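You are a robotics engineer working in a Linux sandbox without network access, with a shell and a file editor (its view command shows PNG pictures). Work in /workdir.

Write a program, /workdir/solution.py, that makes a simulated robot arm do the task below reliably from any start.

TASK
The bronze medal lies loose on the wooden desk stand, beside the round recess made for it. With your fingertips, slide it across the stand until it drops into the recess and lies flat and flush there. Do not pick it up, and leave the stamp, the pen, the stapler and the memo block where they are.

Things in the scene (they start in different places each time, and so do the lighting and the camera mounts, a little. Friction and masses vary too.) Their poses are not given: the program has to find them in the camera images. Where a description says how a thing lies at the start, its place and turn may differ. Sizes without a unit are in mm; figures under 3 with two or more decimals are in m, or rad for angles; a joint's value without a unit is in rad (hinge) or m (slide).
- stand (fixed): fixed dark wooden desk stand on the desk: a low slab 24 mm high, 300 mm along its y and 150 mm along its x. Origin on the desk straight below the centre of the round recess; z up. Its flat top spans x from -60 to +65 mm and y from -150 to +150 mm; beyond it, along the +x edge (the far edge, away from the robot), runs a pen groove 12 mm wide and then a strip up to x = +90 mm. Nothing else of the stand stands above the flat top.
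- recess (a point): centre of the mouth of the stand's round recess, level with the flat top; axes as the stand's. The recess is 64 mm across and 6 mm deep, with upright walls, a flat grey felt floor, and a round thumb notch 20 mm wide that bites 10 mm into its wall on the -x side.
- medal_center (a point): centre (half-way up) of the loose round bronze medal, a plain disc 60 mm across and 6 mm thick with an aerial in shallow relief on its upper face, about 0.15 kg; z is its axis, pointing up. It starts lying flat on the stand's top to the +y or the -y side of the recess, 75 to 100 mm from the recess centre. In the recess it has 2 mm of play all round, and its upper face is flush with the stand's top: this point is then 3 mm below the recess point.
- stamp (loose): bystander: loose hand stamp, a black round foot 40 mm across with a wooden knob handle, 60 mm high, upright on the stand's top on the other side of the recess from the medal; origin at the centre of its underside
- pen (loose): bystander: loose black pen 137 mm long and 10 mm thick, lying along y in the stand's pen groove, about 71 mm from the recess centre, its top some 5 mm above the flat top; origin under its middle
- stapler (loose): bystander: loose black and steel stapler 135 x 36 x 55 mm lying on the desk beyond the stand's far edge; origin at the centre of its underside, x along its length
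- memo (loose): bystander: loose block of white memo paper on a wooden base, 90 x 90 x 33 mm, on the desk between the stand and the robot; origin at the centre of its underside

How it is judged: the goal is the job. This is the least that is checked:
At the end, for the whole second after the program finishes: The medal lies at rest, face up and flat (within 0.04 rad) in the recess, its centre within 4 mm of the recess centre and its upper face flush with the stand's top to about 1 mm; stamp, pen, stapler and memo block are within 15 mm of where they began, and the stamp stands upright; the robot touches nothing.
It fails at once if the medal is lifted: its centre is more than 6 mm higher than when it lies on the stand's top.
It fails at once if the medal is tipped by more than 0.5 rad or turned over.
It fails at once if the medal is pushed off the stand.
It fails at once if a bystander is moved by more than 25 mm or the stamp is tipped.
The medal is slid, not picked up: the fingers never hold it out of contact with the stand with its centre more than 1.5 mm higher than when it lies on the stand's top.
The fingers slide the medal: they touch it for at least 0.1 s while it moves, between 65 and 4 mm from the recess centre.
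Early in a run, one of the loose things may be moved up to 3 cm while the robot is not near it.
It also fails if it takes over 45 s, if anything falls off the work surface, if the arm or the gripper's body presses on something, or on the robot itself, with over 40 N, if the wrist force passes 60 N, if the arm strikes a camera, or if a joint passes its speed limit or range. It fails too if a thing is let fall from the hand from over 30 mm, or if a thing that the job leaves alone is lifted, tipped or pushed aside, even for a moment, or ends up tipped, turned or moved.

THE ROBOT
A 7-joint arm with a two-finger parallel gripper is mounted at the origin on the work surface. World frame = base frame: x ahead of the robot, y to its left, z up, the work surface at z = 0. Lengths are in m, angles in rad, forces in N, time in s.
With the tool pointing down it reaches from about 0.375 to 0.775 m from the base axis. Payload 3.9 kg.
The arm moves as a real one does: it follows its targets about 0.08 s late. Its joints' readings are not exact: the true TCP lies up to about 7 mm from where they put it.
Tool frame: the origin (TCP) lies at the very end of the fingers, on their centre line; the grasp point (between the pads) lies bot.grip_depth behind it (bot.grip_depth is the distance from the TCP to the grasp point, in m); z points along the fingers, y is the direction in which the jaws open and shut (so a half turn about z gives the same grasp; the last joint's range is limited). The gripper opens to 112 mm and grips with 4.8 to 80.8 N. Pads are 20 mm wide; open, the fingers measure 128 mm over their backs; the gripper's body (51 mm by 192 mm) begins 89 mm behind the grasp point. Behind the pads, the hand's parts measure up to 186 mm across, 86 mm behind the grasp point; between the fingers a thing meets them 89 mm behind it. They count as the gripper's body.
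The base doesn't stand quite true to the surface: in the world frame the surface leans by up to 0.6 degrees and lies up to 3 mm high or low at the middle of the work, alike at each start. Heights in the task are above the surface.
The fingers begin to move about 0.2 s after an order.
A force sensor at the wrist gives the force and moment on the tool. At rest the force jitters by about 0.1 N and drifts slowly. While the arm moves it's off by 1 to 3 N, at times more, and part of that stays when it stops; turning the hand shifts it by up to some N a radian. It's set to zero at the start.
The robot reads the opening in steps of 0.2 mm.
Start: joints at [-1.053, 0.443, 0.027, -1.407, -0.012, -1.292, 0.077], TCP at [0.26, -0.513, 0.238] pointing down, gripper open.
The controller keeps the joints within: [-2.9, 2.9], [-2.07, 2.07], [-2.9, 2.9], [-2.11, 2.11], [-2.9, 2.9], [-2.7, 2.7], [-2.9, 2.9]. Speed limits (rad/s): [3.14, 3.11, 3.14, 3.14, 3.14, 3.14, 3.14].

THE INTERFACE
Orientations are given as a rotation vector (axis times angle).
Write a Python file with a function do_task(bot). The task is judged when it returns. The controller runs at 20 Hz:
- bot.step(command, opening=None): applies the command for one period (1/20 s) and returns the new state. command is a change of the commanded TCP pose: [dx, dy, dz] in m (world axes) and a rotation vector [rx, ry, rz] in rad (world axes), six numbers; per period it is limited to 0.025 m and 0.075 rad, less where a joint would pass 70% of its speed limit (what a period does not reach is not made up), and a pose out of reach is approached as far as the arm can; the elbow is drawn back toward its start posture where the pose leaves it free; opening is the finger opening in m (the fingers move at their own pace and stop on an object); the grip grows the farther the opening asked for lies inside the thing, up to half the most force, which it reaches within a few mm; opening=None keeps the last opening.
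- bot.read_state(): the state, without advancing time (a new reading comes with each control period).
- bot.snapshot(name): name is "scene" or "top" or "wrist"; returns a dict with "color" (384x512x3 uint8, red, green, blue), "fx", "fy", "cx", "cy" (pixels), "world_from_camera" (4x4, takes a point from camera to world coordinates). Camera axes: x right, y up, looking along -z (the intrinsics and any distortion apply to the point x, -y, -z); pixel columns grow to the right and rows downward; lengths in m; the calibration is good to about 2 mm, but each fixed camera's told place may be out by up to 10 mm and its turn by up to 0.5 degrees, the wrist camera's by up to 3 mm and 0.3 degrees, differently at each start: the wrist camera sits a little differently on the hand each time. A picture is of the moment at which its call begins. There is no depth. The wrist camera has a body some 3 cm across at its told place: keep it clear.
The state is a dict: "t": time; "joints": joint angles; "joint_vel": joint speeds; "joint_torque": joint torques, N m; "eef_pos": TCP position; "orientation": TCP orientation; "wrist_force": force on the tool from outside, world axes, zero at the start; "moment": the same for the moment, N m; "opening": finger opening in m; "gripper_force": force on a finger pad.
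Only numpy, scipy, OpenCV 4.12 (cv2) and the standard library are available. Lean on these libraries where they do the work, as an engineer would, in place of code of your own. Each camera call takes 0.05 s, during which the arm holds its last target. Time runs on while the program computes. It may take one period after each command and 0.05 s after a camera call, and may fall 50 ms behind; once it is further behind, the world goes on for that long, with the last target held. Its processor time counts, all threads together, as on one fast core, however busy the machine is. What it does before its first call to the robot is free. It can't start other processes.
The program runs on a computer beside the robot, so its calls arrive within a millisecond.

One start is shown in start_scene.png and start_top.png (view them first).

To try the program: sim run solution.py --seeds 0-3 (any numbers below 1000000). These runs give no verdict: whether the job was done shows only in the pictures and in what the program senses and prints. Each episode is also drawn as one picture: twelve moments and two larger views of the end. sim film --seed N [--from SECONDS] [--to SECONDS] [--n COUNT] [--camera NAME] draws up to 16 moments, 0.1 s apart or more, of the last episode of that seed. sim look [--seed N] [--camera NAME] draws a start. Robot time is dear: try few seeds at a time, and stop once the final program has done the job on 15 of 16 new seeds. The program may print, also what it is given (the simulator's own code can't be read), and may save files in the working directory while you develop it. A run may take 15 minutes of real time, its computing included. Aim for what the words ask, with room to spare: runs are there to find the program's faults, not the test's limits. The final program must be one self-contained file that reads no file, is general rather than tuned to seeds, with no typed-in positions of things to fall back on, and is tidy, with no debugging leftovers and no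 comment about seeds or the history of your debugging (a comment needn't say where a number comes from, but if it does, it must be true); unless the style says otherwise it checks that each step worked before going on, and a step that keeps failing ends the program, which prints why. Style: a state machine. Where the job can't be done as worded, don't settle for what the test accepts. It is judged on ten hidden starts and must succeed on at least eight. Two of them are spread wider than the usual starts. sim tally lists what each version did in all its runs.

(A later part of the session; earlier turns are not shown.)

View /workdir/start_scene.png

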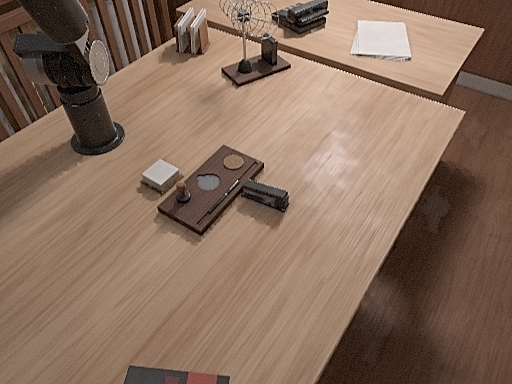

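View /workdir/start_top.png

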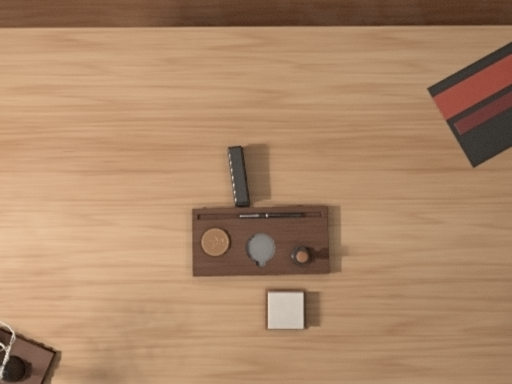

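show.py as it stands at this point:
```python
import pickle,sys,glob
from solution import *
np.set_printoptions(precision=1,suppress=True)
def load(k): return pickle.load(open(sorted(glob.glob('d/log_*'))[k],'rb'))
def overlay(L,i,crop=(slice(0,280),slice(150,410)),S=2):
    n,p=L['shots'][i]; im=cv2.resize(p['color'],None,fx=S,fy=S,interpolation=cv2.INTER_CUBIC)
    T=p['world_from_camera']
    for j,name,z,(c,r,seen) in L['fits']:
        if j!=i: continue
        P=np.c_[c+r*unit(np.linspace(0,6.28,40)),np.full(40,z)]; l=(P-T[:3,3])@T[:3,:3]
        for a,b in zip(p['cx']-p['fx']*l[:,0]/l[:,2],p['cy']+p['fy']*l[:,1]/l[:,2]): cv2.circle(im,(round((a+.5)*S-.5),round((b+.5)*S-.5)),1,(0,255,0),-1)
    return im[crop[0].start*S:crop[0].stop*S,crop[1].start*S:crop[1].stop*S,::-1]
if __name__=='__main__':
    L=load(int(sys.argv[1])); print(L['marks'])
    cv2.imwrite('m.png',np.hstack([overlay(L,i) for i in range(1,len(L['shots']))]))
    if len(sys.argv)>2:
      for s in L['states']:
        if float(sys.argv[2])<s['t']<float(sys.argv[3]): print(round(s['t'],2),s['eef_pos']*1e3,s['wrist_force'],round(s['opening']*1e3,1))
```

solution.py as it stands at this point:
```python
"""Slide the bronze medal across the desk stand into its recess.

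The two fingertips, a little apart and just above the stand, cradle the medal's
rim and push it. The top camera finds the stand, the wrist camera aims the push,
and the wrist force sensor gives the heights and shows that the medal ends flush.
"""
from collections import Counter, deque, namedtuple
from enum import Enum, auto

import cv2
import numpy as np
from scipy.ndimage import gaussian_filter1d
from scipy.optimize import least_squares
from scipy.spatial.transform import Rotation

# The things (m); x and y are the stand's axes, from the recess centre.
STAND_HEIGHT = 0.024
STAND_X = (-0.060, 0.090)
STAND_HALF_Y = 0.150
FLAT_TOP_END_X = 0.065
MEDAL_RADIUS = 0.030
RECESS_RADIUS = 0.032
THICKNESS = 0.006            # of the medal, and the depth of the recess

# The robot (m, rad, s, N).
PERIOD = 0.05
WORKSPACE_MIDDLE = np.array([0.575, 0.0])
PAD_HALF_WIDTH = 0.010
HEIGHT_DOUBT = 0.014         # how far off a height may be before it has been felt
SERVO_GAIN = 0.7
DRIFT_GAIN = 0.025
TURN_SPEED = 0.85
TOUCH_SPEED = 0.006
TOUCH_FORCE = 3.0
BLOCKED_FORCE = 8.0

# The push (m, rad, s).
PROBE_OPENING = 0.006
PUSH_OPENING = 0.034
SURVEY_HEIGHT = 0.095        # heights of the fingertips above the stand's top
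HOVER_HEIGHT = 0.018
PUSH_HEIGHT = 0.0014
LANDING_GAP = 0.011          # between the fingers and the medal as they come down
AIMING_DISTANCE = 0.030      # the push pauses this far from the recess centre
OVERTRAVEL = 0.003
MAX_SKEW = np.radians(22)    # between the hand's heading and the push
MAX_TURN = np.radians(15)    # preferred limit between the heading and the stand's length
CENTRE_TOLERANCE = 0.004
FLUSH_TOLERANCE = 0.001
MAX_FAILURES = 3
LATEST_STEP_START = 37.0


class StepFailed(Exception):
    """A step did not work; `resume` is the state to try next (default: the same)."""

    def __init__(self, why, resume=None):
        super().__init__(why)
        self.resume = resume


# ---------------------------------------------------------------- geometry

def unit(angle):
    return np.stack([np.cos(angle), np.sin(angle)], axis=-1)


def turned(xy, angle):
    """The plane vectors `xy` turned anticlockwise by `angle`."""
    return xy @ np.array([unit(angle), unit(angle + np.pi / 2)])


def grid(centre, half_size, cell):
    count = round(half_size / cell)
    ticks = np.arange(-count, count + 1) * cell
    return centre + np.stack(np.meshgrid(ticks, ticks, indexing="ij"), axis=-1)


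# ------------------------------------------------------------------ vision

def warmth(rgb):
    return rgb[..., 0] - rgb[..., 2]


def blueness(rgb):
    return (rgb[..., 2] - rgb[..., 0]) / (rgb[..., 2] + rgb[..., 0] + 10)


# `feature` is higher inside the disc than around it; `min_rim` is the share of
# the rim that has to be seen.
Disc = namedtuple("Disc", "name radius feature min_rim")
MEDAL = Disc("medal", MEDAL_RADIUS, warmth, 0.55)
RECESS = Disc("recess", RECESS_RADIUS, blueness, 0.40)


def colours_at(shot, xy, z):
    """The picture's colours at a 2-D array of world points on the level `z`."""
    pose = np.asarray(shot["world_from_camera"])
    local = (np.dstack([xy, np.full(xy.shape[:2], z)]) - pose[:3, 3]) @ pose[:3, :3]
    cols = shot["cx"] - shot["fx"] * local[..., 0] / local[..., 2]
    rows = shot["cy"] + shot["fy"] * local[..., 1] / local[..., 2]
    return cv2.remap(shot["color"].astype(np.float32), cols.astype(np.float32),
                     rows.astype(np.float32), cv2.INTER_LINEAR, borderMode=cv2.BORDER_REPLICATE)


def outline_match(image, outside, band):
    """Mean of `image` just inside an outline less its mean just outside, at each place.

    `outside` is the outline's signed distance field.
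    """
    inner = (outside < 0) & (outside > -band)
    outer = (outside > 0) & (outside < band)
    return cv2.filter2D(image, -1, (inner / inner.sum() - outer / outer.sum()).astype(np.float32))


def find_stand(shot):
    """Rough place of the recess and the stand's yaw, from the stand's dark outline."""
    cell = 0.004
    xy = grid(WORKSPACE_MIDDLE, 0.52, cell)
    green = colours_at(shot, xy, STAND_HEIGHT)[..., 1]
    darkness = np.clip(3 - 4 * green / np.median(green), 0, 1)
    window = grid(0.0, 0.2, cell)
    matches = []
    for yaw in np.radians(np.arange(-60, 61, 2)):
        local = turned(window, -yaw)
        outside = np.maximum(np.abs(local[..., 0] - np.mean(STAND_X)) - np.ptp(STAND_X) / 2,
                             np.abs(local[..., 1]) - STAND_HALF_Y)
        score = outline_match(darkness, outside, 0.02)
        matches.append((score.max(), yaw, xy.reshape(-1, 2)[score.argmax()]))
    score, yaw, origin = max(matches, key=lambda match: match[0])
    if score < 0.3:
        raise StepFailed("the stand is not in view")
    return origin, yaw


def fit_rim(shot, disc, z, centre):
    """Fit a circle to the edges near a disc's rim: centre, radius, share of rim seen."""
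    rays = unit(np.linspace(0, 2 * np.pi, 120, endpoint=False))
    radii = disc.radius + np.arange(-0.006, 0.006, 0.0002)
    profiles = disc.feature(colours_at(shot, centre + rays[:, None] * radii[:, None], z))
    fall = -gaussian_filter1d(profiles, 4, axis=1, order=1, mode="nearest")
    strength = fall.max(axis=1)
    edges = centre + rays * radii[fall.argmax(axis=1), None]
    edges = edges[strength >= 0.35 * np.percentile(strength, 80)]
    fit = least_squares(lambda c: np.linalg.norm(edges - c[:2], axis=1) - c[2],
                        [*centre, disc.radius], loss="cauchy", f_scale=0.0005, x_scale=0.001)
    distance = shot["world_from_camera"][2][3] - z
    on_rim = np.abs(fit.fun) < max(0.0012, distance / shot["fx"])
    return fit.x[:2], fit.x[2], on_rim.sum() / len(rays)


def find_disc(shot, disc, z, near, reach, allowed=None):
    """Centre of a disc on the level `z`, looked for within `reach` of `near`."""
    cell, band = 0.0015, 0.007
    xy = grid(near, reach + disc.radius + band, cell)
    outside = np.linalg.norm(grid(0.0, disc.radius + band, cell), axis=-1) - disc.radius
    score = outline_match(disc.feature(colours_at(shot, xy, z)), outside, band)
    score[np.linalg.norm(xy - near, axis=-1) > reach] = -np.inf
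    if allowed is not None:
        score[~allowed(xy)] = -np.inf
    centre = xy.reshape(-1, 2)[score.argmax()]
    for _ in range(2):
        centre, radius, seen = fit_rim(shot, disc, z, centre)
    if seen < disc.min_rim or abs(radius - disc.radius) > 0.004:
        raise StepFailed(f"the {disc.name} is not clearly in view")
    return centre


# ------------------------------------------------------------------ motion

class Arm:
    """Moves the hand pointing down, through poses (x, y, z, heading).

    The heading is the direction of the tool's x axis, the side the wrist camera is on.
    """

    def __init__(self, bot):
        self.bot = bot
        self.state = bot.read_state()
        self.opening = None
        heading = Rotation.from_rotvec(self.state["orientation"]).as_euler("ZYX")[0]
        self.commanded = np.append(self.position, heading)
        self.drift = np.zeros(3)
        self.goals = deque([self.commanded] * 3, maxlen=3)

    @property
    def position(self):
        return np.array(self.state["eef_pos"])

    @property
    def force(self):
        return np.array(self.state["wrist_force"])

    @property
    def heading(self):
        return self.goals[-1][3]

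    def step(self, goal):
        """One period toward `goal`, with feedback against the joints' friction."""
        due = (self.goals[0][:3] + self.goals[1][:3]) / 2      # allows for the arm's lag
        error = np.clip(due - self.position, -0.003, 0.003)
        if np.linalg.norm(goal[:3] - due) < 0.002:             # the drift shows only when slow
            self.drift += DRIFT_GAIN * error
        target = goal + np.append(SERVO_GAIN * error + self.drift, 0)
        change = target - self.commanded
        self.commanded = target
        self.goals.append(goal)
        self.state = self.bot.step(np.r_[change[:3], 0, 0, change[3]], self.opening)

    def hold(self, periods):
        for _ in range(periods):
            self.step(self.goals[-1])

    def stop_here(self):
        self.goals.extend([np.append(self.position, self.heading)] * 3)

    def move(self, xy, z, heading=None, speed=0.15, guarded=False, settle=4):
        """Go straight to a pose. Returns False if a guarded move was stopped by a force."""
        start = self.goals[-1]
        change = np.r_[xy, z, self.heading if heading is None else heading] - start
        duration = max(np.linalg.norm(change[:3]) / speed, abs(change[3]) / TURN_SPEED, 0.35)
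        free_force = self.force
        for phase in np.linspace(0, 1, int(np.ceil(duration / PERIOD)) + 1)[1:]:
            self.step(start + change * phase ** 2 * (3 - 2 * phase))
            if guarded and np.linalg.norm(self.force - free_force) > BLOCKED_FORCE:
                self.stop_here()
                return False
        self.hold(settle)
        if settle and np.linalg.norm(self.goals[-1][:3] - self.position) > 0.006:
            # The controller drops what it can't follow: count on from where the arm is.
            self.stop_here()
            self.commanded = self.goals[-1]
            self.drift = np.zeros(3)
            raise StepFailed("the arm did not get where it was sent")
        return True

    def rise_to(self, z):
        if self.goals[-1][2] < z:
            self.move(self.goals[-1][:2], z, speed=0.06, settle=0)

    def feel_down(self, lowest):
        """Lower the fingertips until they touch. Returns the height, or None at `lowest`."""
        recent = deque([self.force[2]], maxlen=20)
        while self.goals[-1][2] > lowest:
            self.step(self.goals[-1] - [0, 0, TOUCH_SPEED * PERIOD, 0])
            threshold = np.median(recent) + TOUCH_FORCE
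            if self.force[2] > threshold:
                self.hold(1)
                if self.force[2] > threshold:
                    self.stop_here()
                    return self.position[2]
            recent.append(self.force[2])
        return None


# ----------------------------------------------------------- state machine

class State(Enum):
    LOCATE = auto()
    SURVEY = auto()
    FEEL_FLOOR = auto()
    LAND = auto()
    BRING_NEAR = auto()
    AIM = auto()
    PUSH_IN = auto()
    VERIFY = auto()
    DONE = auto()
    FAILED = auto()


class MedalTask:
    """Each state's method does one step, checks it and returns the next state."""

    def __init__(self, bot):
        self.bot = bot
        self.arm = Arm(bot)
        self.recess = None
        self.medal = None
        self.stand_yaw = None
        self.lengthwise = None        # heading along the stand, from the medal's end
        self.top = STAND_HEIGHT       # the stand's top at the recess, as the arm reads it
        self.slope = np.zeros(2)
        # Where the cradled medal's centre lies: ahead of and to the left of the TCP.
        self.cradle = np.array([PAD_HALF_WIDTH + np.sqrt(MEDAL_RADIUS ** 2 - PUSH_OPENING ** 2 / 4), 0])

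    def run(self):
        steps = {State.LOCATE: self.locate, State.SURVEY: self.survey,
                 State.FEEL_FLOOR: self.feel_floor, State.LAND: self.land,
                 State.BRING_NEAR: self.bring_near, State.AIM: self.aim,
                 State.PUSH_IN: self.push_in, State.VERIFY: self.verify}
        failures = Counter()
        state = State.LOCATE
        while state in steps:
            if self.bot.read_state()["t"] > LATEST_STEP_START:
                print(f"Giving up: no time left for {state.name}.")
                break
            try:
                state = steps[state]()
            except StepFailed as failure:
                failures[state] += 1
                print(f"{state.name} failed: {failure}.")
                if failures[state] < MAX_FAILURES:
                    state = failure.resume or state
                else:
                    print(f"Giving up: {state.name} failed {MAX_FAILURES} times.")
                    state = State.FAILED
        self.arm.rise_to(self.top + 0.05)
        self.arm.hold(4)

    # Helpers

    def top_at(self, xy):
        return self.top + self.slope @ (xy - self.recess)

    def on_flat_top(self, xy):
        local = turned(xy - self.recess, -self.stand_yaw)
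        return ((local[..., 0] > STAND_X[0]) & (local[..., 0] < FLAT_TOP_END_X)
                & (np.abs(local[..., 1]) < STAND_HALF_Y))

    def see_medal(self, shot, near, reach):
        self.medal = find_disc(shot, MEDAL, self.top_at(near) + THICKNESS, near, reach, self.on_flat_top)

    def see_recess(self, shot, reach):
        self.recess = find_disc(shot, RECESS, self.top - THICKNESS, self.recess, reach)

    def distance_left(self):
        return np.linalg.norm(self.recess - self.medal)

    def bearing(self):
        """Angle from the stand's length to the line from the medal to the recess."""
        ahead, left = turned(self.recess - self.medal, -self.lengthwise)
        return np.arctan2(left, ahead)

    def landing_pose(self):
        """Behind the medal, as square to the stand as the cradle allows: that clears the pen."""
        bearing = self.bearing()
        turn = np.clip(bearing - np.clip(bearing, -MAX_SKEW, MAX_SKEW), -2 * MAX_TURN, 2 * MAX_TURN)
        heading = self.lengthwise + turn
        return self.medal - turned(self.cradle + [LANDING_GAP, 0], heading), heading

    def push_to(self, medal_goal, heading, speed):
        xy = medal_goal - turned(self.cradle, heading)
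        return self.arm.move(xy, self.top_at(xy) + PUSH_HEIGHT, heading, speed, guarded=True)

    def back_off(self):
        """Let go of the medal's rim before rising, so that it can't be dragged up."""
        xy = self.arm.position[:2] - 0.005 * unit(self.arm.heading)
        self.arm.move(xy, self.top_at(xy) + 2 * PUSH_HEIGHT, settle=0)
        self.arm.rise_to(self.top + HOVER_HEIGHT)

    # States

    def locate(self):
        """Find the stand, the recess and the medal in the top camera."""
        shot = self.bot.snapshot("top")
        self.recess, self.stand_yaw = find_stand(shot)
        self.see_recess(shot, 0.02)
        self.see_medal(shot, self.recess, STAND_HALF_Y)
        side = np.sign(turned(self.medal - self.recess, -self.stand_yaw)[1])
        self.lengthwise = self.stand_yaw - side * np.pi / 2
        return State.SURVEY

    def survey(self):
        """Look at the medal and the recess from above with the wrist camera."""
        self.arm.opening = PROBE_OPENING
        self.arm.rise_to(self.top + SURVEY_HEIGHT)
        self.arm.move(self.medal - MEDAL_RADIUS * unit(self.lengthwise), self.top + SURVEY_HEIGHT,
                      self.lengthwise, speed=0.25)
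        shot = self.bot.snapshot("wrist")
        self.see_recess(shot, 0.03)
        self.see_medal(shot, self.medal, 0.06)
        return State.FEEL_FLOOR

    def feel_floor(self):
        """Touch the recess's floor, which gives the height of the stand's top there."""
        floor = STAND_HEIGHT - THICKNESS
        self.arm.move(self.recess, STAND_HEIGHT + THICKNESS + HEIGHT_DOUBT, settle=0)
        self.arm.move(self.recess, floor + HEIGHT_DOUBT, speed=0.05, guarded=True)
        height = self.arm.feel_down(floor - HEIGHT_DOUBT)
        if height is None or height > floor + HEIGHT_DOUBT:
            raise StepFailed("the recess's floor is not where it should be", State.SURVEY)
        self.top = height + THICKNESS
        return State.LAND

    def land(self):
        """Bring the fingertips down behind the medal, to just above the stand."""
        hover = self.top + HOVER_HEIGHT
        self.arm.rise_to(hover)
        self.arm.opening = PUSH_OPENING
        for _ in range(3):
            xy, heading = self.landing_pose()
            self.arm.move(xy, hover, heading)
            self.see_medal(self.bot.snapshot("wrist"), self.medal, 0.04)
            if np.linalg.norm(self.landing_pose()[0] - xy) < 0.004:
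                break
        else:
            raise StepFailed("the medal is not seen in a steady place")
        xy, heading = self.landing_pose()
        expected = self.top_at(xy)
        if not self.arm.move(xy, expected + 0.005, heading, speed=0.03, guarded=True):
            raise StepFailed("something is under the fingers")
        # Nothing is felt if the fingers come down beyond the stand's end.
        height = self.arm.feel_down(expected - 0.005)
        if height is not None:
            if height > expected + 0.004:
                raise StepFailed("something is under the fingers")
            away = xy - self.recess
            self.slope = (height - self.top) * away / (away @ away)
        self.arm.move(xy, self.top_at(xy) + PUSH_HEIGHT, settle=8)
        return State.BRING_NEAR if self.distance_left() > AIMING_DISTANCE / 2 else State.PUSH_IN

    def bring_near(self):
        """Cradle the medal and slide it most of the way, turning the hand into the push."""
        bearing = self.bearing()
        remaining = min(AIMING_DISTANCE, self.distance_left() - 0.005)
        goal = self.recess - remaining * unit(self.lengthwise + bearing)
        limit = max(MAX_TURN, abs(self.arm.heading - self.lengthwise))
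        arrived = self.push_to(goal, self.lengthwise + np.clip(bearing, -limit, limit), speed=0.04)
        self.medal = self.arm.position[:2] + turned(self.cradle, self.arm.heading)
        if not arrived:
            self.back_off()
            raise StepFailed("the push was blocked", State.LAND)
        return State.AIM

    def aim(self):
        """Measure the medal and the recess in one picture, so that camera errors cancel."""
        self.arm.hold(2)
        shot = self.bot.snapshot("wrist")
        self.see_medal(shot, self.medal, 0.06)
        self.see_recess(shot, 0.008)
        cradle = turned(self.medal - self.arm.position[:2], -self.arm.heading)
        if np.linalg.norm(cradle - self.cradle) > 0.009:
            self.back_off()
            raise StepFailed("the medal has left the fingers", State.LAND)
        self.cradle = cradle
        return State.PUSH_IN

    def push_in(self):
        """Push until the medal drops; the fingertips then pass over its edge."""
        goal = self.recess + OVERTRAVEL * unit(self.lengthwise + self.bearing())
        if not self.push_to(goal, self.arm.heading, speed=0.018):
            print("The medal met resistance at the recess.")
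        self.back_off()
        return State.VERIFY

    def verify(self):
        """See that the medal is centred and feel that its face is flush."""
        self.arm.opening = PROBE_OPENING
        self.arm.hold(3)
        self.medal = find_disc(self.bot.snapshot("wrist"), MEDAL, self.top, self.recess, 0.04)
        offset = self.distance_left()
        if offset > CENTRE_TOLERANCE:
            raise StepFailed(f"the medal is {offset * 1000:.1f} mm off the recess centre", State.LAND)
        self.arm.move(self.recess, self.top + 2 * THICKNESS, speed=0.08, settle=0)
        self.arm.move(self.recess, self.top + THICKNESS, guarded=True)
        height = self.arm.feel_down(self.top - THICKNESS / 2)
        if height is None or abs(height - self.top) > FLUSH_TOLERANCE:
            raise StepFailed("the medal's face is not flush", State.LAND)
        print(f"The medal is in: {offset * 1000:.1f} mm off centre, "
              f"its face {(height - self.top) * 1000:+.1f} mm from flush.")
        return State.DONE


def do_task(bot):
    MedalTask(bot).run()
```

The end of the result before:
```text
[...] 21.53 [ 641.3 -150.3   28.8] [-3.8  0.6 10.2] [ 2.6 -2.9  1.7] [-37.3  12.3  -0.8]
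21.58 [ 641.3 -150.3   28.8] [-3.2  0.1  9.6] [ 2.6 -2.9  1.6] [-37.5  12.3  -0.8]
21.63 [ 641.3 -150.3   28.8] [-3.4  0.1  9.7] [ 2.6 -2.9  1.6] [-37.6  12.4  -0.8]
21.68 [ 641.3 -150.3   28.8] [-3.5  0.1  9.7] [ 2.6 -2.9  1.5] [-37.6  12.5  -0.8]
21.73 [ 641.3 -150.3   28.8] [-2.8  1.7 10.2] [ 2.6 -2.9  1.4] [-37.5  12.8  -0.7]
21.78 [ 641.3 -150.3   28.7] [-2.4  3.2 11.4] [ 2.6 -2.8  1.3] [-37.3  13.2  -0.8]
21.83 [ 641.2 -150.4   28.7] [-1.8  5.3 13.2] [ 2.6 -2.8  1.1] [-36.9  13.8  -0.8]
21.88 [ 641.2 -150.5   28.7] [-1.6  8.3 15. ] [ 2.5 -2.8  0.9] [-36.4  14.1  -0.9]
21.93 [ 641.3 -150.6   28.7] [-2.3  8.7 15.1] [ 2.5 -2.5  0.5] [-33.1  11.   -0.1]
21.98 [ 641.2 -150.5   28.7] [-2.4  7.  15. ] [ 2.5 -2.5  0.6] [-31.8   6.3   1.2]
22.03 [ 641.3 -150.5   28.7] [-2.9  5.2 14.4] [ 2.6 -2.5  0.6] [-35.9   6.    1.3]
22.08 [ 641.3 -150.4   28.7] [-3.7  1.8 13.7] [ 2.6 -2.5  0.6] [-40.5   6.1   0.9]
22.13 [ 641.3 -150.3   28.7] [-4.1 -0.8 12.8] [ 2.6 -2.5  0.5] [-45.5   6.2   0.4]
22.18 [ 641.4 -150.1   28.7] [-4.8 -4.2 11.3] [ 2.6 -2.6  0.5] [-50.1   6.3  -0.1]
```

```bash
cd /workdir; python3 - <<'E'
s=open('solution.py').read()
s=s.replace("""        self.arm.move(xy, self.top_at(xy) + PUSH_HEIGHT, settle=8)
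""","""        # Friction holds the joints against so small a rise, so lift well clear first.
        self.arm.move(xy, self.top_at(xy) + THICKNESS)
        self.arm.move(xy, self.top_at(xy) + PUSH_HEIGHT, speed=0.008, settle=0)
        if not self.arm.settle_height():
            raise StepFailed("the fingertips do not settle at the pushing height")
""")
s=s.replace("""    def rise_to(self, z):""","""    def settle_height(self):
        \"\"\"Wait for the height to stay close to its goal. Returns whether it did.\"\"\"
        errors = deque([np.inf], maxlen=4)
        for _ in range(40):
            self.hold(1)
            errors.append(abs(self.position[2] - self.goals[-1][2]))
            if max(errors) < 0.0007:
                return True
        return False

    def rise_to(self, z):""")
s=s.replace("SERVO_GAIN = 0.7","SERVO_GAIN = 0.8").replace("speed=0.04)","speed=0.028)").replace("PUSH_HEIGHT = 0.0014","PUSH_HEIGHT = 0.0016")
s=s.replace("CENTRE_TOLERANCE = 0.004\n","CENTRE_TOLERANCE = 0.006     # as seen; the medal can only lie flush inside the recess\n")
s=s.replace("""f"The medal is in: {offset * 1000:.1f} mm off centre, "
              f"its face {(height - self.top) * 1000:+.1f} mm from flush.\"""","""f"The medal is in: seen {offset * 1000:.1f} mm off centre, "
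              f"felt {(height - self.top) * 1000:+.1f} mm from flush.\"""")
open('solution.py','w').write(s)
E
python3 show.py -2; cat solution.py devtail.py > f2.py; cat >> f2.py <<'E'
_p=MedalTask.push_in; _d=[]
def _q(self):
    if _d: return _p(self)
    _d.append(1); c=self.cradle; self.cradle=c+[.007,0]
    r=_p(self); self.cradle=c; return r
MedalTask.push_in=_q
E
sim run f2.py --seeds 117; cat solution.py devtail.py > dev.py; sim run dev.py --seeds 122,125
```

View /workdir/m.png

```text
[('locate', 0.0), ('survey', 3.1917), ('feel_floor', 6.3917), ('land', 10.4417), ('bring_near', 12.4417), ('aim', 12.5417), ('push_in', 15.5917), ('verify', 17.8417)]
seed 117: ran (28.15 s, 0.35 s of it while the program computed)
  peaks (forces smoothed over 0.04 s; joint_speed as a share of its limit): {'wrist_N': 15.08, 'joint_speed': 0.35}
  printed:
    0.0 locate rec [ 0.6274 -0.1885] medal(stand) [-6.6597 79.0974] top 24.0 slope 0.000 crad [34.7184  0.    ] q7 0.08 ['r r29.9 0.83', 'm r29.7 0.99']
    3.0 survey rec [ 0.6342 -0.1997] medal(stand) [-6.4576 78.7953] top 24.0 slope 0.000 crad [34.7184  0.    ] q7 1.67 ['r r31.8 0.90', 'm r29.9 1.00']
    10.8 land rec [ 0.6342 -0.1997] medal(stand) [-6.0576 78.1495] top 29.1 slope 0.004 crad [34.7184  0.    ] q7 1.68 ['m r29.1 1.00']
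    13.3 aim rec [ 0.6342 -0.199 ] medal(stand) [-2.4734 29.5716] top 29.1 slope 0.004 crad [34.4905 -0.2695] q7 1.52 ['m r29.2 0.95', 'r r31.8 0.57']
    17.6 verify rec [ 0.6342 -0.199 ] medal(stand) [-0.6724  4.2513] top 29.1 slope 0.004 crad [34.4905 -0.2695] q7 1.43 ['m r29.9 0.99']
    VERIFY failed: the medal's face is not flush.
    21.6 land rec [ 0.6342 -0.199 ] medal(stand) [-0.4086  2.2182] top 29.1 slope 0.006 crad [34.4905 -0.2695] q7 1.57 ['m r28.9 1.00']
    The medal is in: seen 1.3 mm off centre, felt -0.0 mm from flush.
    25.8 verify rec [ 0.6342 -0.199 ] medal(stand) [-0.3639  1.2158] top 29.1 slope 0.006 crad [34.4905 -0.2695] q7 1.50 ['m r29.1 1.00']
    feel_floor Fz -1.3..12.0 Fxy 3.1  | land Fz -2.1..12.5 Fxy 4.5  | bring_near Fz -1.1..1.0 Fxy 1.5 h 1.0..2.2 | push_in Fz -0.7..1.0 Fxy 1.3 h 1.5..2.2 | verify Fz -0.7..5.1 Fxy 2.4  | land Fz -2.2..10.2 Fxy 3.6  | push_in Fz -0.8..0.5 Fxy 0.7 h 0.8..1.8 | verify Fz -1.4..15.0 Fxy 2.5  | 
seed 117 drawn, picture: /workdir/pics/film_14_117.png
1 run
seed 122: ran (25.89 s, 0.19 s of it while the program computed)
  peaks (forces smoothed over 0.04 s; joint_speed as a share of its limit): {'wrist_N': 17.26, 'joint_speed': 0.26}
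  printed:
    0.0 locate rec [ 0.6416 -0.2024] medal(stand) [ 22.0978 -79.292 ] top 24.0 slope 0.000 crad [34.7184  0.    ] q7 0.08 ['r r31.4 0.90', 'm r29.6 1.00']
    3.3 survey rec [ 0.6554 -0.205 ] medal(stand) [ 21.5782 -81.996 ] top 24.0 slope 0.000 crad [34.7184  0.    ] q7 -1.54 ['r r32.4 0.90', 'm r30.1 1.00']
    11.3 land rec [ 0.6554 -0.205 ] medal(stand) [ 20.8171 -81.1309] top 29.2 slope 0.003 crad [34.7184  0.    ] q7 -1.69 ['m r29.4 1.00']
    BRING_NEAR failed: the push was blocked.
    17.2 land rec [ 0.6554 -0.205 ] medal(stand) [ 20.7791 -80.9836] top 29.2 slope 0.003 crad [34.7184  0.    ] q7 -1.69 ['m r29.3 1.00', 'm r29.3 1.00']
    BRING_NEAR failed: the push was blocked.
    22.6 land rec [ 0.6554 -0.205 ] medal(stand) [ 20.7834 -81.0463] top 29.2 slope 0.004 crad [34.7184  0.    ] q7 -1.69 ['m r29.4 1.00', 'm r29.4 1.00']
    BRING_NEAR failed: the push was blocked.
    Giving up: BRING_NEAR failed 3 times.
    feel_floor Fz -1.7..9.0 Fxy 6.3  | land Fz -1.3..9.2 Fxy 7.6  | bring_near Fz -0.8..10.2 Fxy 8.6 h -0.0..15.8 | land Fz -0.6..12.6 Fxy 2.4  | bring_near Fz -0.8..15.7 Fxy 7.6 h -0.2..15.4 | land Fz -1.0..7.0 Fxy 2.0  | bring_near Fz -1.4..6.8 Fxy 6.4 h -0.0..14.9 | 
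seed 125: ran (22.06 s, 0.16 s of it while the program computed)
  peaks (forces smoothed over 0.04 s; joint_speed as a share of its limit): {'wrist_N': 15.27, 'joint_speed': 0.29}
  printed:
    0.0 locate rec [0.647  0.0853] medal(stand) [-8.7548 87.3557] top 24.0 slope 0.000 crad [34.7184  0.    ] q7 0.08 ['r r32.0 0.91', 'm r29.5 0.96']
    3.6 survey rec [0.6562 0.0837] medal(stand) [-8.8196 88.3368] top 24.0 slope 0.000 crad [34.7184  0.    ] q7 1.65 ['r r32.3 0.88', 'm r30.2 1.00']
    11.8 land rec [0.6562 0.0837] medal(stand) [-8.84  87.743] top 28.2 slope 0.003 crad [34.7184  0.    ] q7 1.61 ['m r29.6 1.00']
    14.6 aim rec [0.6554 0.0847] medal(stand) [-4.0932 30.6495] top 28.2 slope 0.003 crad [32.7161 -1.4405] q7 1.41 ['m r29.7 0.95', 'r r31.8 0.57']
    The medal is in: seen 1.8 mm off centre, felt -0.1 mm from flush.
    19.7 verify rec [0.6554 0.0847] medal(stand) [-0.2755  1.7304] top 28.2 slope 0.003 crad [32.7161 -1.4405] q7 1.31 ['m r29.6 0.97']
    feel_floor Fz -2.0..8.4 Fxy 2.1  | land Fz -1.8..8.6 Fxy 5.8  | bring_near Fz -0.8..1.0 Fxy 1.6 h 1.0..1.9 | push_in Fz -0.5..0.6 Fxy 1.3 h 1.6..1.7 | verify Fz -0.9..15.2 Fxy 3.2  | 
seed 122 drawn, picture: /workdir/pics/film_16_122.png
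seed 125 drawn, picture: /workdir/pics/film_16_125.png
2 run
```

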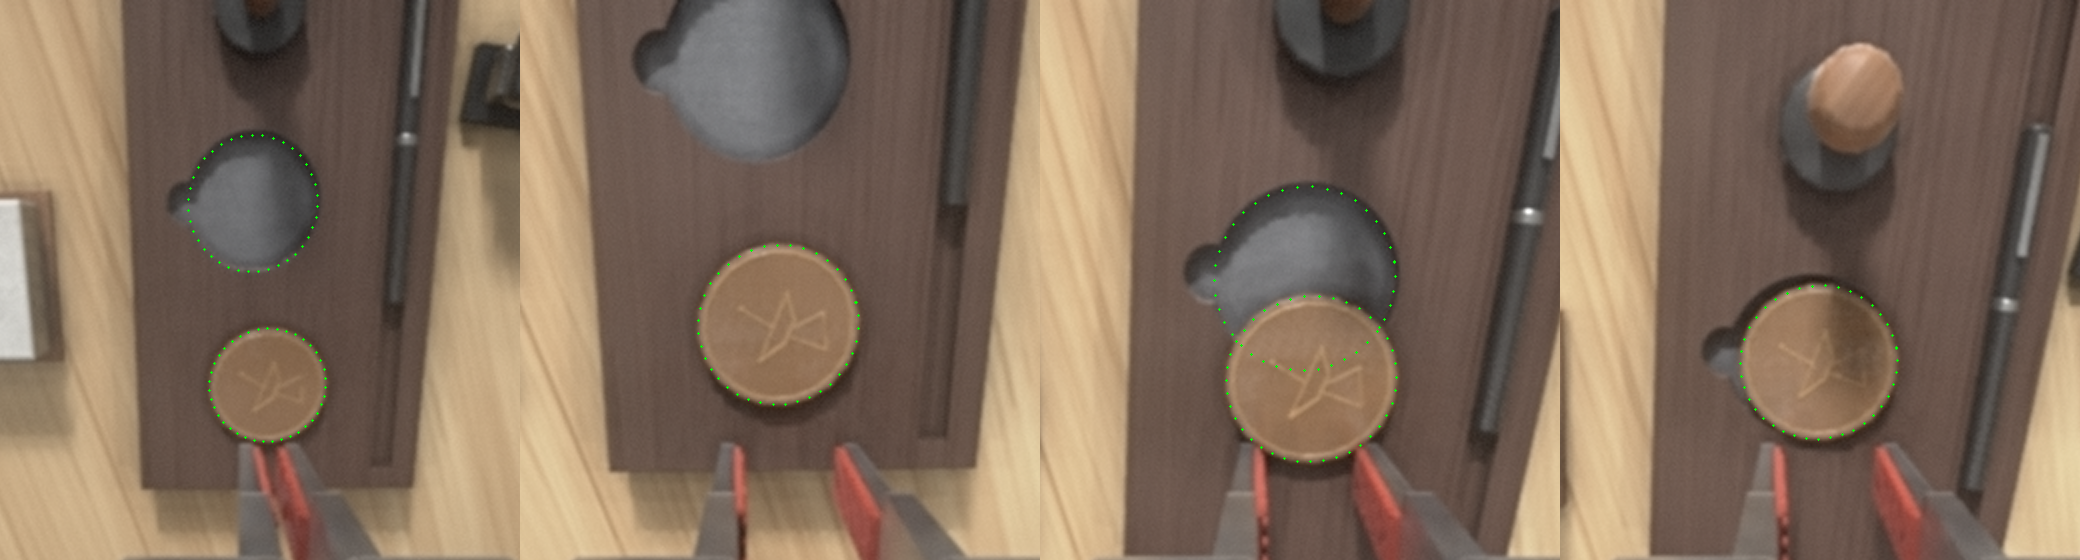

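```bash
cd /workdir; python3 -c "
from show import *
np.set_printoptions(precision=1,suppress=True,linewidth=200)
for k in (-1,-2):
  L=load(k)
  if len(L['marks'])>8 or L['marks'][-1][0]=='bring_near': break
print(L['marks'])
for a,b in((9.7,12.2),(16.6,18.0)):
  S=[s for s in L['states'] if a<s['t']<b]
  q0=S[0]['joints']
  for s in S: print(round(s['t'],2),s['eef_pos']*1e3,s['wrist_force'],((s['joints']-q0)*1e3),s['joint_torque'])
  print()
"
```

```text
[('locate', 0.0), ('survey', 3.3417), ('feel_floor', 6.4917), ('land', 11.2917), ('bring_near', 12.5417), ('land', 17.2417), ('bring_near', 18.3917), ('land', 22.6417), ('bring_near', 23.8417)]
9.74 [ 645.2 -333.4   29.6] [-2.1  2.1  9.2] [0. 0. 0. 0. 0. 0. 0.] [  9.6 -28.5  -7.5  10.2   1.4   2.   -0.5]
9.79 [ 645.2 -333.4   29.6] [-2.8  2.1  9.1] [ 0.3  0.  -0.6 -0.1  0.5  0.3 -0.2] [  9.5 -28.   -7.4   9.    1.3   2.3  -0.5]
9.84 [ 645.2 -333.4   29.6] [-2.4  2.2  8.6] [ 0.6  0.  -1.2 -0.   0.9  0.4 -0.5] [  9.1 -30.7  -6.9  12.2   1.3   1.7  -0.5]
9.89 [ 645.2 -333.4   29.6] [-2.4  1.8  8.4] [ 0.6  0.  -1.3 -0.1  1.1  0.4 -0.8] [  9.6 -35.4  -7.2  16.9   1.4   0.3  -0.5]
9.94 [ 645.2 -333.4   29.6] [-3.6  1.8  6.4] [ 0.6  0.  -1.4  0.1  1.4  0.3 -1.1] [ 10.  -40.   -7.3  17.1   1.4  -0.5  -0.5]
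9.99 [ 645.2 -333.4   29.7] [-1.5  0.7  3.5] [ 0.7  0.1 -1.7  0.4  1.8 -0.1 -1.4] [ 10.2 -46.6  -7.2  17.4   1.4  -1.   -0.5]
10.04 [ 645.1 -333.3   29.9] [ 0.3 -0.1  0.8] [ 0.8  0.1 -1.9  1.   2.3 -1.2 -1.7] [ 10.3 -56.   -7.3  17.8   1.4  -1.8  -0.5]
10.09 [ 644.4 -332.8   30.1] [-0.   0.7  0.3] [ 1.   0.1 -2.   1.9  3.2 -4.8 -2.1] [ 10.  -65.9  -7.6  18.4   1.2  -1.4  -0.5]
10.14 [ 643.8 -332.3   30.6] [-0.2  1.  -0.7] [ 1.1  0.  -2.1  3.2  3.8 -8.9 -2.4] [  9.5 -68.5  -7.6  19.4   1.2  -1.3  -0.5]
10.19 [ 643.9 -332.4   31.9] [-0.4  0.8 -0.2] [  1.2  -0.5  -2.    5.7   3.9 -12.5  -2.7] [  9.4 -65.6  -7.4  19.    1.2  -1.3  -0.5]
10.24 [ 644.6 -332.9   33.2] [-0.8  0.6  0.3] [  1.2  -0.9  -2.1   8.9   4.  -14.8  -3. ] [  9.6 -66.7  -7.6  17.1   1.2  -1.3  -0.5]
10.29 [ 645.3 -333.3   34.3] [-0.4  0.1  0.6] [  1.2  -1.6  -2.1  10.5   3.9 -15.5  -3.2] [ 10.8 -68.3  -8.8  15.8   1.4  -1.3  -0.5]
10.34 [ 645.4 -333.5   35.2] [-0.8  0.1 -0.3] [  1.3  -2.9  -2.5  10.4   4.4 -15.6  -3.3] [ 10.7 -67.7  -8.3  10.4   1.3  -0.5  -0.5]
10.39 [ 645.7 -333.7   36.4] [-0.9 -0.1  0. ] [  1.7  -4.4  -3.6  10.5   5.3 -15.6  -3.5] [  9.9 -64.6  -7.6   5.3   1.2   0.5  -0.5]
10.44 [ 645.5 -333.7   37.1] [-0.6 -0.2  0.3] [  2.2  -5.6  -4.6   9.7   5.7 -15.5  -3.5] [  9.9 -62.4  -7.4   4.7   1.3   1.5  -0.5]
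10.49 [ 645.2 -333.6   36.6] [-0.7  0.   0.1] [  2.6  -6.   -5.4   7.5   6.1 -13.3  -3.6] [ 10.  -62.2  -7.3   6.1   1.2   1.4  -0.5]
10.54 [ 645.  -333.3   35.9] [-0.1  0.2 -0.5] [  3.   -6.   -5.8   5.4   6.4 -10.7  -3.6] [  9.7 -58.7  -7.4   7.4   1.2   1.3  -0.5]
10.59 [ 645.2 -333.2   35.6] [-0.4  0.6 -0.2] [ 3.3 -6.  -6.1  4.7  6.6 -9.5 -3.6] [  9.4 -56.2  -7.7   7.    1.2   1.3  -0.5]
10.64 [ 645.5 -333.3   35.6] [-0.6  0.6 -0. ] [ 3.4 -6.  -6.2  4.7  6.7 -8.6 -3.6] [  9.5 -53.5  -7.9   6.3   1.2   1.4  -0.6]
10.69 [ 645.8 -333.5   35.6] [-0.2  0.4  0.1] [ 3.4 -6.  -6.4  4.5  6.8 -7.3 -4.2] [  9.8 -50.3  -8.    5.1   1.3   1.4  -0.5]
10.74 [ 645.7 -333.6   35.2] [-0.6  0.4  0.2] [ 3.4 -6.  -6.9  3.2  7.1 -5.1 -4.4] [ 10.5 -47.1  -7.9   5.6   1.3   1.3  -0.5]
10.79 [ 645.4 -333.7   34.4] [-0.4  0.7  0.2] [ 3.4 -6.  -7.6  1.1  7.5 -2.8 -4.5] [ 11.6 -43.5  -7.7   6.5   1.2   1.3  -0.5]
10.84 [ 645.  -333.7   33.9] [-0.8 -0.1 -0.2] [ 3.4 -6.  -8.2 -0.5  7.8 -1.1 -4.5] [ 11.2 -38.7  -7.3   7.3   1.2   1.3  -0.5]
10.89 [ 645.1 -333.6   33.8] [-0.5  0.3  0.1] [ 3.9 -6.  -8.6 -0.8  7.9 -0.5 -4.5] [ 10.2 -33.1  -7.4   7.8   1.2   1.3  -0.5]
10.94 [ 645.4 -333.3   33.8] [-0.8  0.9  0.2] [ 4.4 -6.  -8.7 -0.8  8.1 -0.1 -4.5] [  9.5 -29.3  -7.7   8.5   1.2   1.4  -0.4]
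10.99 [ 645.6 -333.1   33.4] [-0.7  0.1  0.1] [ 4.7 -5.4 -8.8 -0.8  8.2  0.5 -4.5] [  9.  -30.4  -8.    7.8   1.2   1.4  -0.5]
11.04 [ 645.6 -333.1   32.7] [ 0.  -0.1  0.2] [ 4.9 -4.5 -9.1 -0.8  8.5  1.2 -4.7] [  9.  -32.1  -8.    7.4   1.2   1.3  -0.5]
11.09 [ 645.3 -333.1   32. ] [-0.5  0.3 -0.6] [ 4.8 -3.5 -9.4 -0.8  8.8  1.4 -5.3] [  8.7 -33.4  -7.7   7.6   1.2   1.3  -0.5]
11.14 [ 645.1 -333.2   31.5] [-0.6  0.1  0.1] [ 4.8 -2.8 -9.7 -0.7  9.   1.4 -5.5] [  9.1 -33.3  -7.6   8.8   1.2   0.9  -0.5]
11.19 [ 645.  -333.2   31.3] [-0.6  0.6  0.2] [ 4.8 -2.4 -9.9 -0.8  9.2  1.4 -5.6] [  9.7 -32.5  -7.6  10.7   1.2   0.4  -0.5]
11.24 [ 644.9 -333.1   31. ] [-0.6  0.5  0.2] [  4.8  -2.1 -10.   -0.8   9.4   1.5  -5.7] [ 10.1 -32.2  -7.7  12.4   1.2  -0.1  -0.5]
11.29 [ 644.8 -333.1   30.8] [-0.8  0.3  0.1] [  4.8  -1.9 -10.1  -0.8   9.5   1.4  -5.7] [ 10.4 -32.2  -7.8  14.1   1.2  -0.6  -0.5]
11.34 [ 644.7 -333.1   30.6] [-0.8  0.6  0.4] [  4.8  -1.6 -10.2  -0.8   9.7   1.5  -5.9] [ 10.7 -32.5  -7.7  15.8   1.2  -1.   -0.5]
11.39 [ 644.6 -333.1   30.5] [-0.8  0.6  0.1] [  4.8  -1.3 -10.4  -0.8   9.8   1.4  -6.1] [ 11.7 -32.8  -7.7  17.2   1.2  -1.5  -0.5]
11.44 [ 644.4 -333.    30.4] [-0.7  0.9 -0.1] [  5.   -1.3 -10.5  -0.8   9.9   0.8  -6.6] [ 11.5 -33.1  -7.4  18.3   1.2  -1.4  -0.5]
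11.49 [ 644.2 -332.4   30.4] [-0.4  0.2 -0.1] [  5.6  -1.3 -10.5  -0.8   9.9  -0.4  -7.5] [ 10.7 -33.8  -7.2  19.2   1.2  -1.3  -0.5]
11.54 [ 644.5 -331.9   30.6] [-0.2  0.3  0.1] [  6.5  -1.3 -10.5  -0.2   9.9  -1.1  -8.6] [ 10.1 -33.8  -6.5  18.3   1.1  -1.3  -0.5]
11.59 [ 645.  -331.4   30.9] [-0.3 -0.3  0.2] [  7.4  -1.3 -10.5   0.5   9.9  -1.5 -10.2] [ 10.  -35.3  -5.8  17.2   0.9  -1.3  -0.5]
11.64 [ 645.4 -330.8   30.9] [-0.5 -0.1 -0.7] [  8.4  -1.3 -10.5   0.6   9.9  -1.5 -12.1] [ 10.3 -39.5  -5.3  14.2   0.7  -1.   -0.5]
11.69 [ 645.7 -330.2   30.9] [-0.7 -0.2 -0.8] [  9.4  -1.3 -10.5   0.6   9.9  -1.5 -14.4] [ 10.6 -45.1  -4.7   9.    0.6  -0.3  -0.5]
11.74 [ 646.1 -329.3   30.9] [-0.5 -0.2  0.4] [ 10.6  -1.3 -10.5   0.5   9.9  -1.5 -16.9] [ 10.7 -51.3  -3.8   4.5   0.4   0.3  -0.5]
11.79 [ 645.8 -328.    30.2] [-0.3  0.2  0.2] [ 12.1  -1.3 -10.5  -1.3   9.9  -1.5 -19.6] [ 10.6 -58.4  -2.8   4.6   0.1   1.1  -0.5]
11.84 [ 645.4 -327.1   29.6] [-2.3 -7.9 10.2] [ 13.4  -1.5 -10.9  -3.9   9.5   0.1 -21.9] [ 13.4 -61.5  -1.    3.1  -0.2   0.6  -0.7]
11.89 [ 645.5 -326.6   29.6] [-1.3 -4.6  7.1] [ 14.   -2.1 -10.7  -4.9   9.    0.8 -25.3] [  8.5 -54.5  -0.1   3.9  -0.3   0.9  -0.7]
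11.94 [ 645.5 -326.7   29.6] [-1.9 -3.7  7.8] [ 13.9  -2.  -10.7  -4.9   9.1   1.  -29.5] [ -2.7 -46.4  -0.2   5.9  -0.4   1.1  -0.6]
11.99 [ 645.6 -326.7   29.6] [-1.8 -4.6  7.7] [ 13.9  -2.  -10.7  -4.9   9.1   1.  -32.2] [ -5.4 -47.7  -0.3   8.7  -0.4   0.7  -0.6]
12.04 [ 645.5 -326.7   29.6] [-1.9 -4.9  7.6] [ 13.9  -2.  -10.7  -4.9   9.    1.  -34.3] [ -8.3 -49.4  -0.3  12.   -0.4  -0.   -0.6]
12.09 [ 645.5 -326.8   29.6] [ 0.2 -1.2  8.1] [ 13.5  -2.  -10.6  -4.9   9.2   1.  -36.6] [ -9.7 -50.5  -0.1  15.7  -0.3  -1.   -0.6]
12.14 [ 645.4 -327.2   29.7] [1.2 2.  2.6] [ 12.8  -2.  -10.4  -4.3   9.4   0.4 -39.2] [-12.8 -51.2   0.1  17.5  -0.3  -1.6  -0.5]
12.19 [ 644.7 -328.1   30.1] [-0.8  0.2  0.8] [ 11.5  -1.9 -10.5  -3.    9.3  -2.  -41. ] [-11.4 -53.9   1.1  18.5  -0.4  -1.4  -0.5]

16.64 [ 645.6 -333.7   32.7] [-0.7  0.4  0. ] [0. 0. 0. 0. 0. 0. 0.] [ -7.  -31.7  -7.6   5.9  -0.3   1.3  -0.5]
16.69 [ 645.1 -333.7   32.4] [-0.9  0.  -0.4] [-0.   0.  -0.3 -1.1 -0.   0.5 -0. ] [ -6.2 -29.7  -7.6   6.7  -0.2   1.3  -0.4]
16.74 [ 644.9 -333.6   32. ] [-0.5  0.4 -0.6] [ 0.   0.3 -0.3 -1.5  0.   0.5 -0. ] [ -6.  -30.1  -7.5   7.3  -0.1   1.2  -0.2]
16.79 [ 644.7 -333.5   31.5] [-0.9 -0.1 -0.1] [-0.   1.1 -0.3 -1.5  0.   0.5 -0. ] [ -6.  -31.5  -7.1   9.7  -0.1   0.7  -0.1]
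16.84 [ 644.5 -333.4   30.8] [-0.4  0.2 -0.3] [-0.   2.  -0.3 -1.5  0.   0.5 -0. ] [ -6.  -33.   -6.7  11.9  -0.2   0.3  -0. ]
16.89 [ 644.3 -333.3   30.3] [-0.1  0.8 -0.4] [-0.   2.7 -0.3 -1.5 -0.   0.5 -0. ] [ -5.9 -33.7  -6.3  14.4  -0.2  -0.4   0.1]
16.94 [ 644.3 -333.3   30. ] [-0.4  0.7 -0.3] [-0.   3.  -0.3 -1.5  0.   0.5 -0. ] [ -5.8 -33.4  -5.8  17.3  -0.2  -1.2   0.2]
16.99 [ 644.2 -333.2   30. ] [-0.9  0.9 -0.4] [-0.   3.1 -0.3 -1.4  0.   0.1 -0. ] [ -5.7 -32.8  -5.4  19.   -0.2  -1.5   0.2]
17.04 [ 644.  -333.2   30.3] [-1.1  0.5 -0. ] [-0.   3.2 -0.3 -0.4 -0.  -1.7 -0. ] [ -5.6 -32.4  -5.   18.4  -0.2  -1.3   0.3]
17.09 [ 644.3 -333.4   30.8] [-0.9  0.8 -0.3] [-0.   3.2 -0.3  1.  -0.  -2.9 -0. ] [ -5.2 -31.5  -4.5  18.   -0.2  -1.3   0.4]
17.14 [ 644.6 -333.6   31.1] [-0.3  0.9 -0.3] [-0.   3.4 -0.3  2.3  0.  -3.5 -0. ] [ -4.6 -32.   -4.3  17.2  -0.2  -1.3   0.5]
17.19 [ 644.7 -333.6   31. ] [-0.9  1.  -0.4] [-0.   3.6 -0.3  2.5  0.  -3.5 -0. ] [ -4.  -33.1  -4.4  16.5  -0.1  -1.1   0.6]
17.24 [ 644.7 -333.6   31. ] [-0.7  0.6 -0.1] [-0.   3.6 -0.3  2.5 -0.  -3.5  0.5] [ -3.5 -33.9  -4.5  15.2  -0.   -0.9   0.5]
17.29 [ 644.7 -333.6   31. ] [-0.9  0.7 -0.1] [-0.   3.7 -0.3  2.5 -0.  -3.5  0.6] [ -3.  -34.4  -4.3  14.9   0.   -0.9   0.5]
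17.34 [ 644.7 -333.6   31. ] [-0.7  0.6 -0.2] [-0.   3.7 -0.3  2.5 -0.  -3.5  0.6] [ -2.  -35.1  -3.9  14.4   0.   -0.8   0.5]
17.39 [ 644.7 -333.6   31. ] [-0.9  0.7 -0.3] [-0.   3.7 -0.3  2.5 -0.  -3.5  0.6] [ -0.4 -36.5  -3.4  13.4   0.   -0.7   0.3]
17.44 [ 644.7 -333.7   31. ] [-0.6  0.7 -0.1] [-0.   3.7 -0.3  2.5 -0.  -3.5  0.6] [  2.2 -38.7  -2.7  11.6  -0.1  -0.6   0.1]
17.49 [ 644.7 -333.7   31. ] [-0.8  0.7 -0.1] [-0.   3.7 -0.3  2.5 -0.  -3.5  0.7] [  6.  -41.9  -1.8   8.8  -0.2  -0.3  -0.3]
17.54 [ 644.7 -333.6   31. ] [-0.9  0.8 -0.2] [-0.   3.7 -0.3  2.5  0.  -3.5 -0.2] [ 11.2 -46.1  -0.7   5.1  -0.4   0.1  -0.5]
17.59 [ 644.3 -333.2   30.6] [-0.4  1.3  0. ] [ 0.3  3.6 -0.3  1.5 -0.  -3.5 -1.9] [ 13.3 -51.3   0.5   4.8  -0.7   0.6  -0.5]
17.64 [ 643.7 -331.8   29.8] [-0.8  0.2  2.1] [ 1.7  3.7 -0.4 -0.9 -0.1 -3.4 -3.6] [ 12.2 -56.3   2.3   6.2  -1.    1.1  -0.6]
17.69 [ 643.7 -331.2   29.6] [-2.6 -6.6  7.2] [ 3.2  3.6 -0.6 -1.9 -1.4 -2.8 -5.2] [ 14.9 -59.3   4.8   3.8  -0.1   0.8  -0.7]
17.74 [ 643.9 -330.9   29.6] [-2.9 -3.5  6.5] [ 4.2  3.5 -0.5 -1.9 -2.7 -2.9 -8.6] [  1.5 -54.9   5.6   3.3  -0.5   1.   -0.7]
17.79 [ 643.9 -331.1   29.5] [-0.8  1.1 11.4] [  3.6   3.5  -0.3  -2.3  -2.5  -2.2 -15.2] [-11.1 -51.1   5.1   3.   -0.5   1.3  -0.5]
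17.84 [ 643.8 -331.3   29.5] [-0.4  4.2 13.4] [  2.7   3.5   0.3  -2.4  -2.3  -2.  -19.3] [-11.1 -52.5   2.9   4.3  -0.6   1.2  -0.5]
17.89 [ 643.8 -331.3   29.4] [-1.1  4.5 14.6] [  2.1   3.5   0.9  -2.4  -2.3  -2.  -21.4] [-12.2 -54.2   2.9   7.4  -0.6   0.5  -0.6]
17.94 [ 643.8 -331.4   29.4] [-0.7  6.1 15.7] [  1.5   3.5   1.5  -2.4  -2.3  -2.1 -23.5] [-14.3 -55.4   2.3  11.3  -0.6  -0.5  -0.5]
17.99 [ 643.8 -331.5   29.4] [ 1.1  8.  15.3] [  0.6   3.4   2.4  -2.3  -2.2  -2.3 -25.6] [-15.9 -56.3   0.9  14.2  -0.7  -1.2  -0.5]
```

```bash
cd /workdir; python3 - <<'E'
s=open('solution.py').read()
s=s.replace("""    def settle_height(self):""","""    def skim(self, xy, z, heading, speed):
        \"\"\"Go to a pose just above a surface. Returns False if something blocks the way.

        A joint that reverses sticks for a moment while the others go on, which raises
        or dips the fingertips; so the pace builds up gently and drops when they stray.
        \"\"\"
        start = self.goals[-1]
        change = np.r_[xy, z, heading] - start
        length = np.linalg.norm(change[:3])
        deadline = self.state["t"] + length / speed + 6
        free_force = self.force
        left, pace = length, 0.0
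        while left > 0:
            stray = abs(self.position[2] - self.goals[-1][2])
            pace = min(pace + SKIM_ACCELERATION * PERIOD,
                       np.interp(stray, [0.0004, 0.001], [speed, 0.0015]),
                       np.sqrt(2 * SKIM_BRAKING * left))
            left = max(left - pace * PERIOD, 0)
            self.step(start + change * (1 - left / length))
            if np.linalg.norm(self.force - free_force) > BLOCKED_FORCE or self.state["t"] > deadline:
                self.stop_here()
                return False
        self.hold(4)
        return True

    def settle_height(self):""")
s=s.replace("TOUCH_SPEED =","SKIM_ACCELERATION = 0.012\nSKIM_BRAKING = 0.05\nTOUCH_SPEED =")
s=s.replace("self.arm.move(xy, self.top_at(xy) + PUSH_HEIGHT, heading, speed, guarded=True)","self.arm.skim(xy, self.top_at(xy) + PUSH_HEIGHT, heading, speed)")
s=s.replace("PUSH_HEIGHT = 0.0016","PUSH_HEIGHT = 0.0019").replace("BLOCKED_FORCE = 8.0","BLOCKED_FORCE = 10.0")
s=s.replace("self.top_at(xy) + 2 * PUSH_HEIGHT","self.top_at(xy) + THICKNESS / 2")
open('solution.py','w').write(s)
E
cat solution.py devtail.py > dev.py; sim run dev.py --seeds 122; python3 -c "
from show import *
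np.set_printoptions(precision=1,suppress=True,linewidth=200)
L=load(-1);m=dict(L['marks']);print(m)
S=[s for s in L['states'] if m['land']-1<s['t']<m['push_in']]
P=np.array([s['eef_pos'] for s in S])*1e3
print(P[::2,2]);print((np.linalg.norm(np.diff(P[:,:2],axis=0),axis=1)*20)[::2].round())"
```

```text
seed 122: ran (25.39 s, 0.19 s of it while the program computed)
  peaks (forces smoothed over 0.04 s; joint_speed as a share of its limit): {'wrist_N': 10.74, 'joint_speed': 0.26}
  printed:
    0.0 locate rec [ 0.6416 -0.2024] medal(stand) [ 22.0978 -79.292 ] top 24.0 slope 0.000 crad [34.7184  0.    ] q7 0.08 ['r r31.4 0.90', 'm r29.6 1.00']
    3.3 survey rec [ 0.6554 -0.205 ] medal(stand) [ 21.5782 -81.996 ] top 24.0 slope 0.000 crad [34.7184  0.    ] q7 -1.54 ['r r32.4 0.90', 'm r30.1 1.00']
    11.2 land rec [ 0.6554 -0.205 ] medal(stand) [ 20.8171 -81.1309] top 29.2 slope 0.003 crad [34.7184  0.    ] q7 -1.69 ['m r29.4 1.00']
    16.5 aim rec [ 0.6556 -0.2052] medal(stand) [  8.2936 -30.2551] top 29.2 slope 0.003 crad [32.5143 -0.2335] q7 -1.85 ['m r29.3 0.93', 'r r31.9 0.62']
    The medal is in: seen 0.1 mm off centre, felt -0.0 mm from flush.
    23.0 verify rec [ 0.6556 -0.2052] medal(stand) [-0.0379  0.1221] top 29.2 slope 0.003 crad [32.5143 -0.2335] q7 -1.78 ['m r29.2 1.00']
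    feel_floor Fz -1.7..9.0 Fxy 6.3  | land Fz -1.3..9.2 Fxy 7.6  | bring_near Fz -0.8..0.8 Fxy 1.6 h 0.6..3.1 | push_in Fz -0.6..1.2 Fxy 1.8 h 1.0..2.3 | verify Fz -1.2..11.8 Fxy 2.5  | 
seed 122 drawn, picture: /workdir/pics/film_17_122.png
1 run
{'locate': 0.0, 'survey': 3.3417, 'feel_floor': 6.4917, 'land': 11.2417, 'bring_near': 16.4417, 'aim': 16.5417, 'push_in': 20.6917, 'verify': 23.0417}
[34.3 36.4 36.6 35.6 35.6 34.3 33.8 33.5 32.  31.1 30.8 31.3 31.3 31.3 31.3 31.3 31.3 30.7 30.2 30.1 30.1 30.1 30.4 31.  31.4 32.4 32.6 31.7 31.7 31.6 31.7 31.7 31.6 31.8 31.7 31.5 31.7 31.6 31.6
 31.6 31.6 31.6 31.6 31.5 31.5 31.5 31.4 31.5 31.5 31.4 31.5 31.4 31.4 31.4 31.4 31.4 31.4 31.4 31.4 31.4 31.3 31.4 31.4 31.4 31.4 31.5 31.5 31.5 31.6 31.6 31.6 31.  30.3 30.8 31.  31.7 31.4 31.3
 31.3 31.2 31.4 31.4 31.3 31.3 31.4 31.3 31.3 31.3 31.1 31.1 31.3 31.2 31.2 31.3 31.2 31.3 31.3 31.3 31.3 31.3 33.  33.4 34.  41.4]
[ 5.  5.  6.  6.  3.  7.  7.  1.  5.  2. 10.  3.  6.  8.  1.  5. 10. 17.  4.  6.  4.  2. 11.  4.  6.  4.  8. 10.  0.  0. 10.  6.  7. 10. 11. 10. 11. 13. 15. 15. 17. 20. 26. 20. 20. 26. 25. 24. 28.
 29. 27. 26. 28. 28. 28. 28. 27. 20. 15. 11.  5.  1.  1.  6.  5.  3.  2.  6.  8.  5.  9. 21.  9.  3.  2. 12. 12.  7. 10. 14. 12. 13. 17. 16. 17. 19. 18. 19. 20. 16. 18. 19. 17. 14.  6.  1.  1.  1.
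  0. 21. 32. 15. 11.]
```

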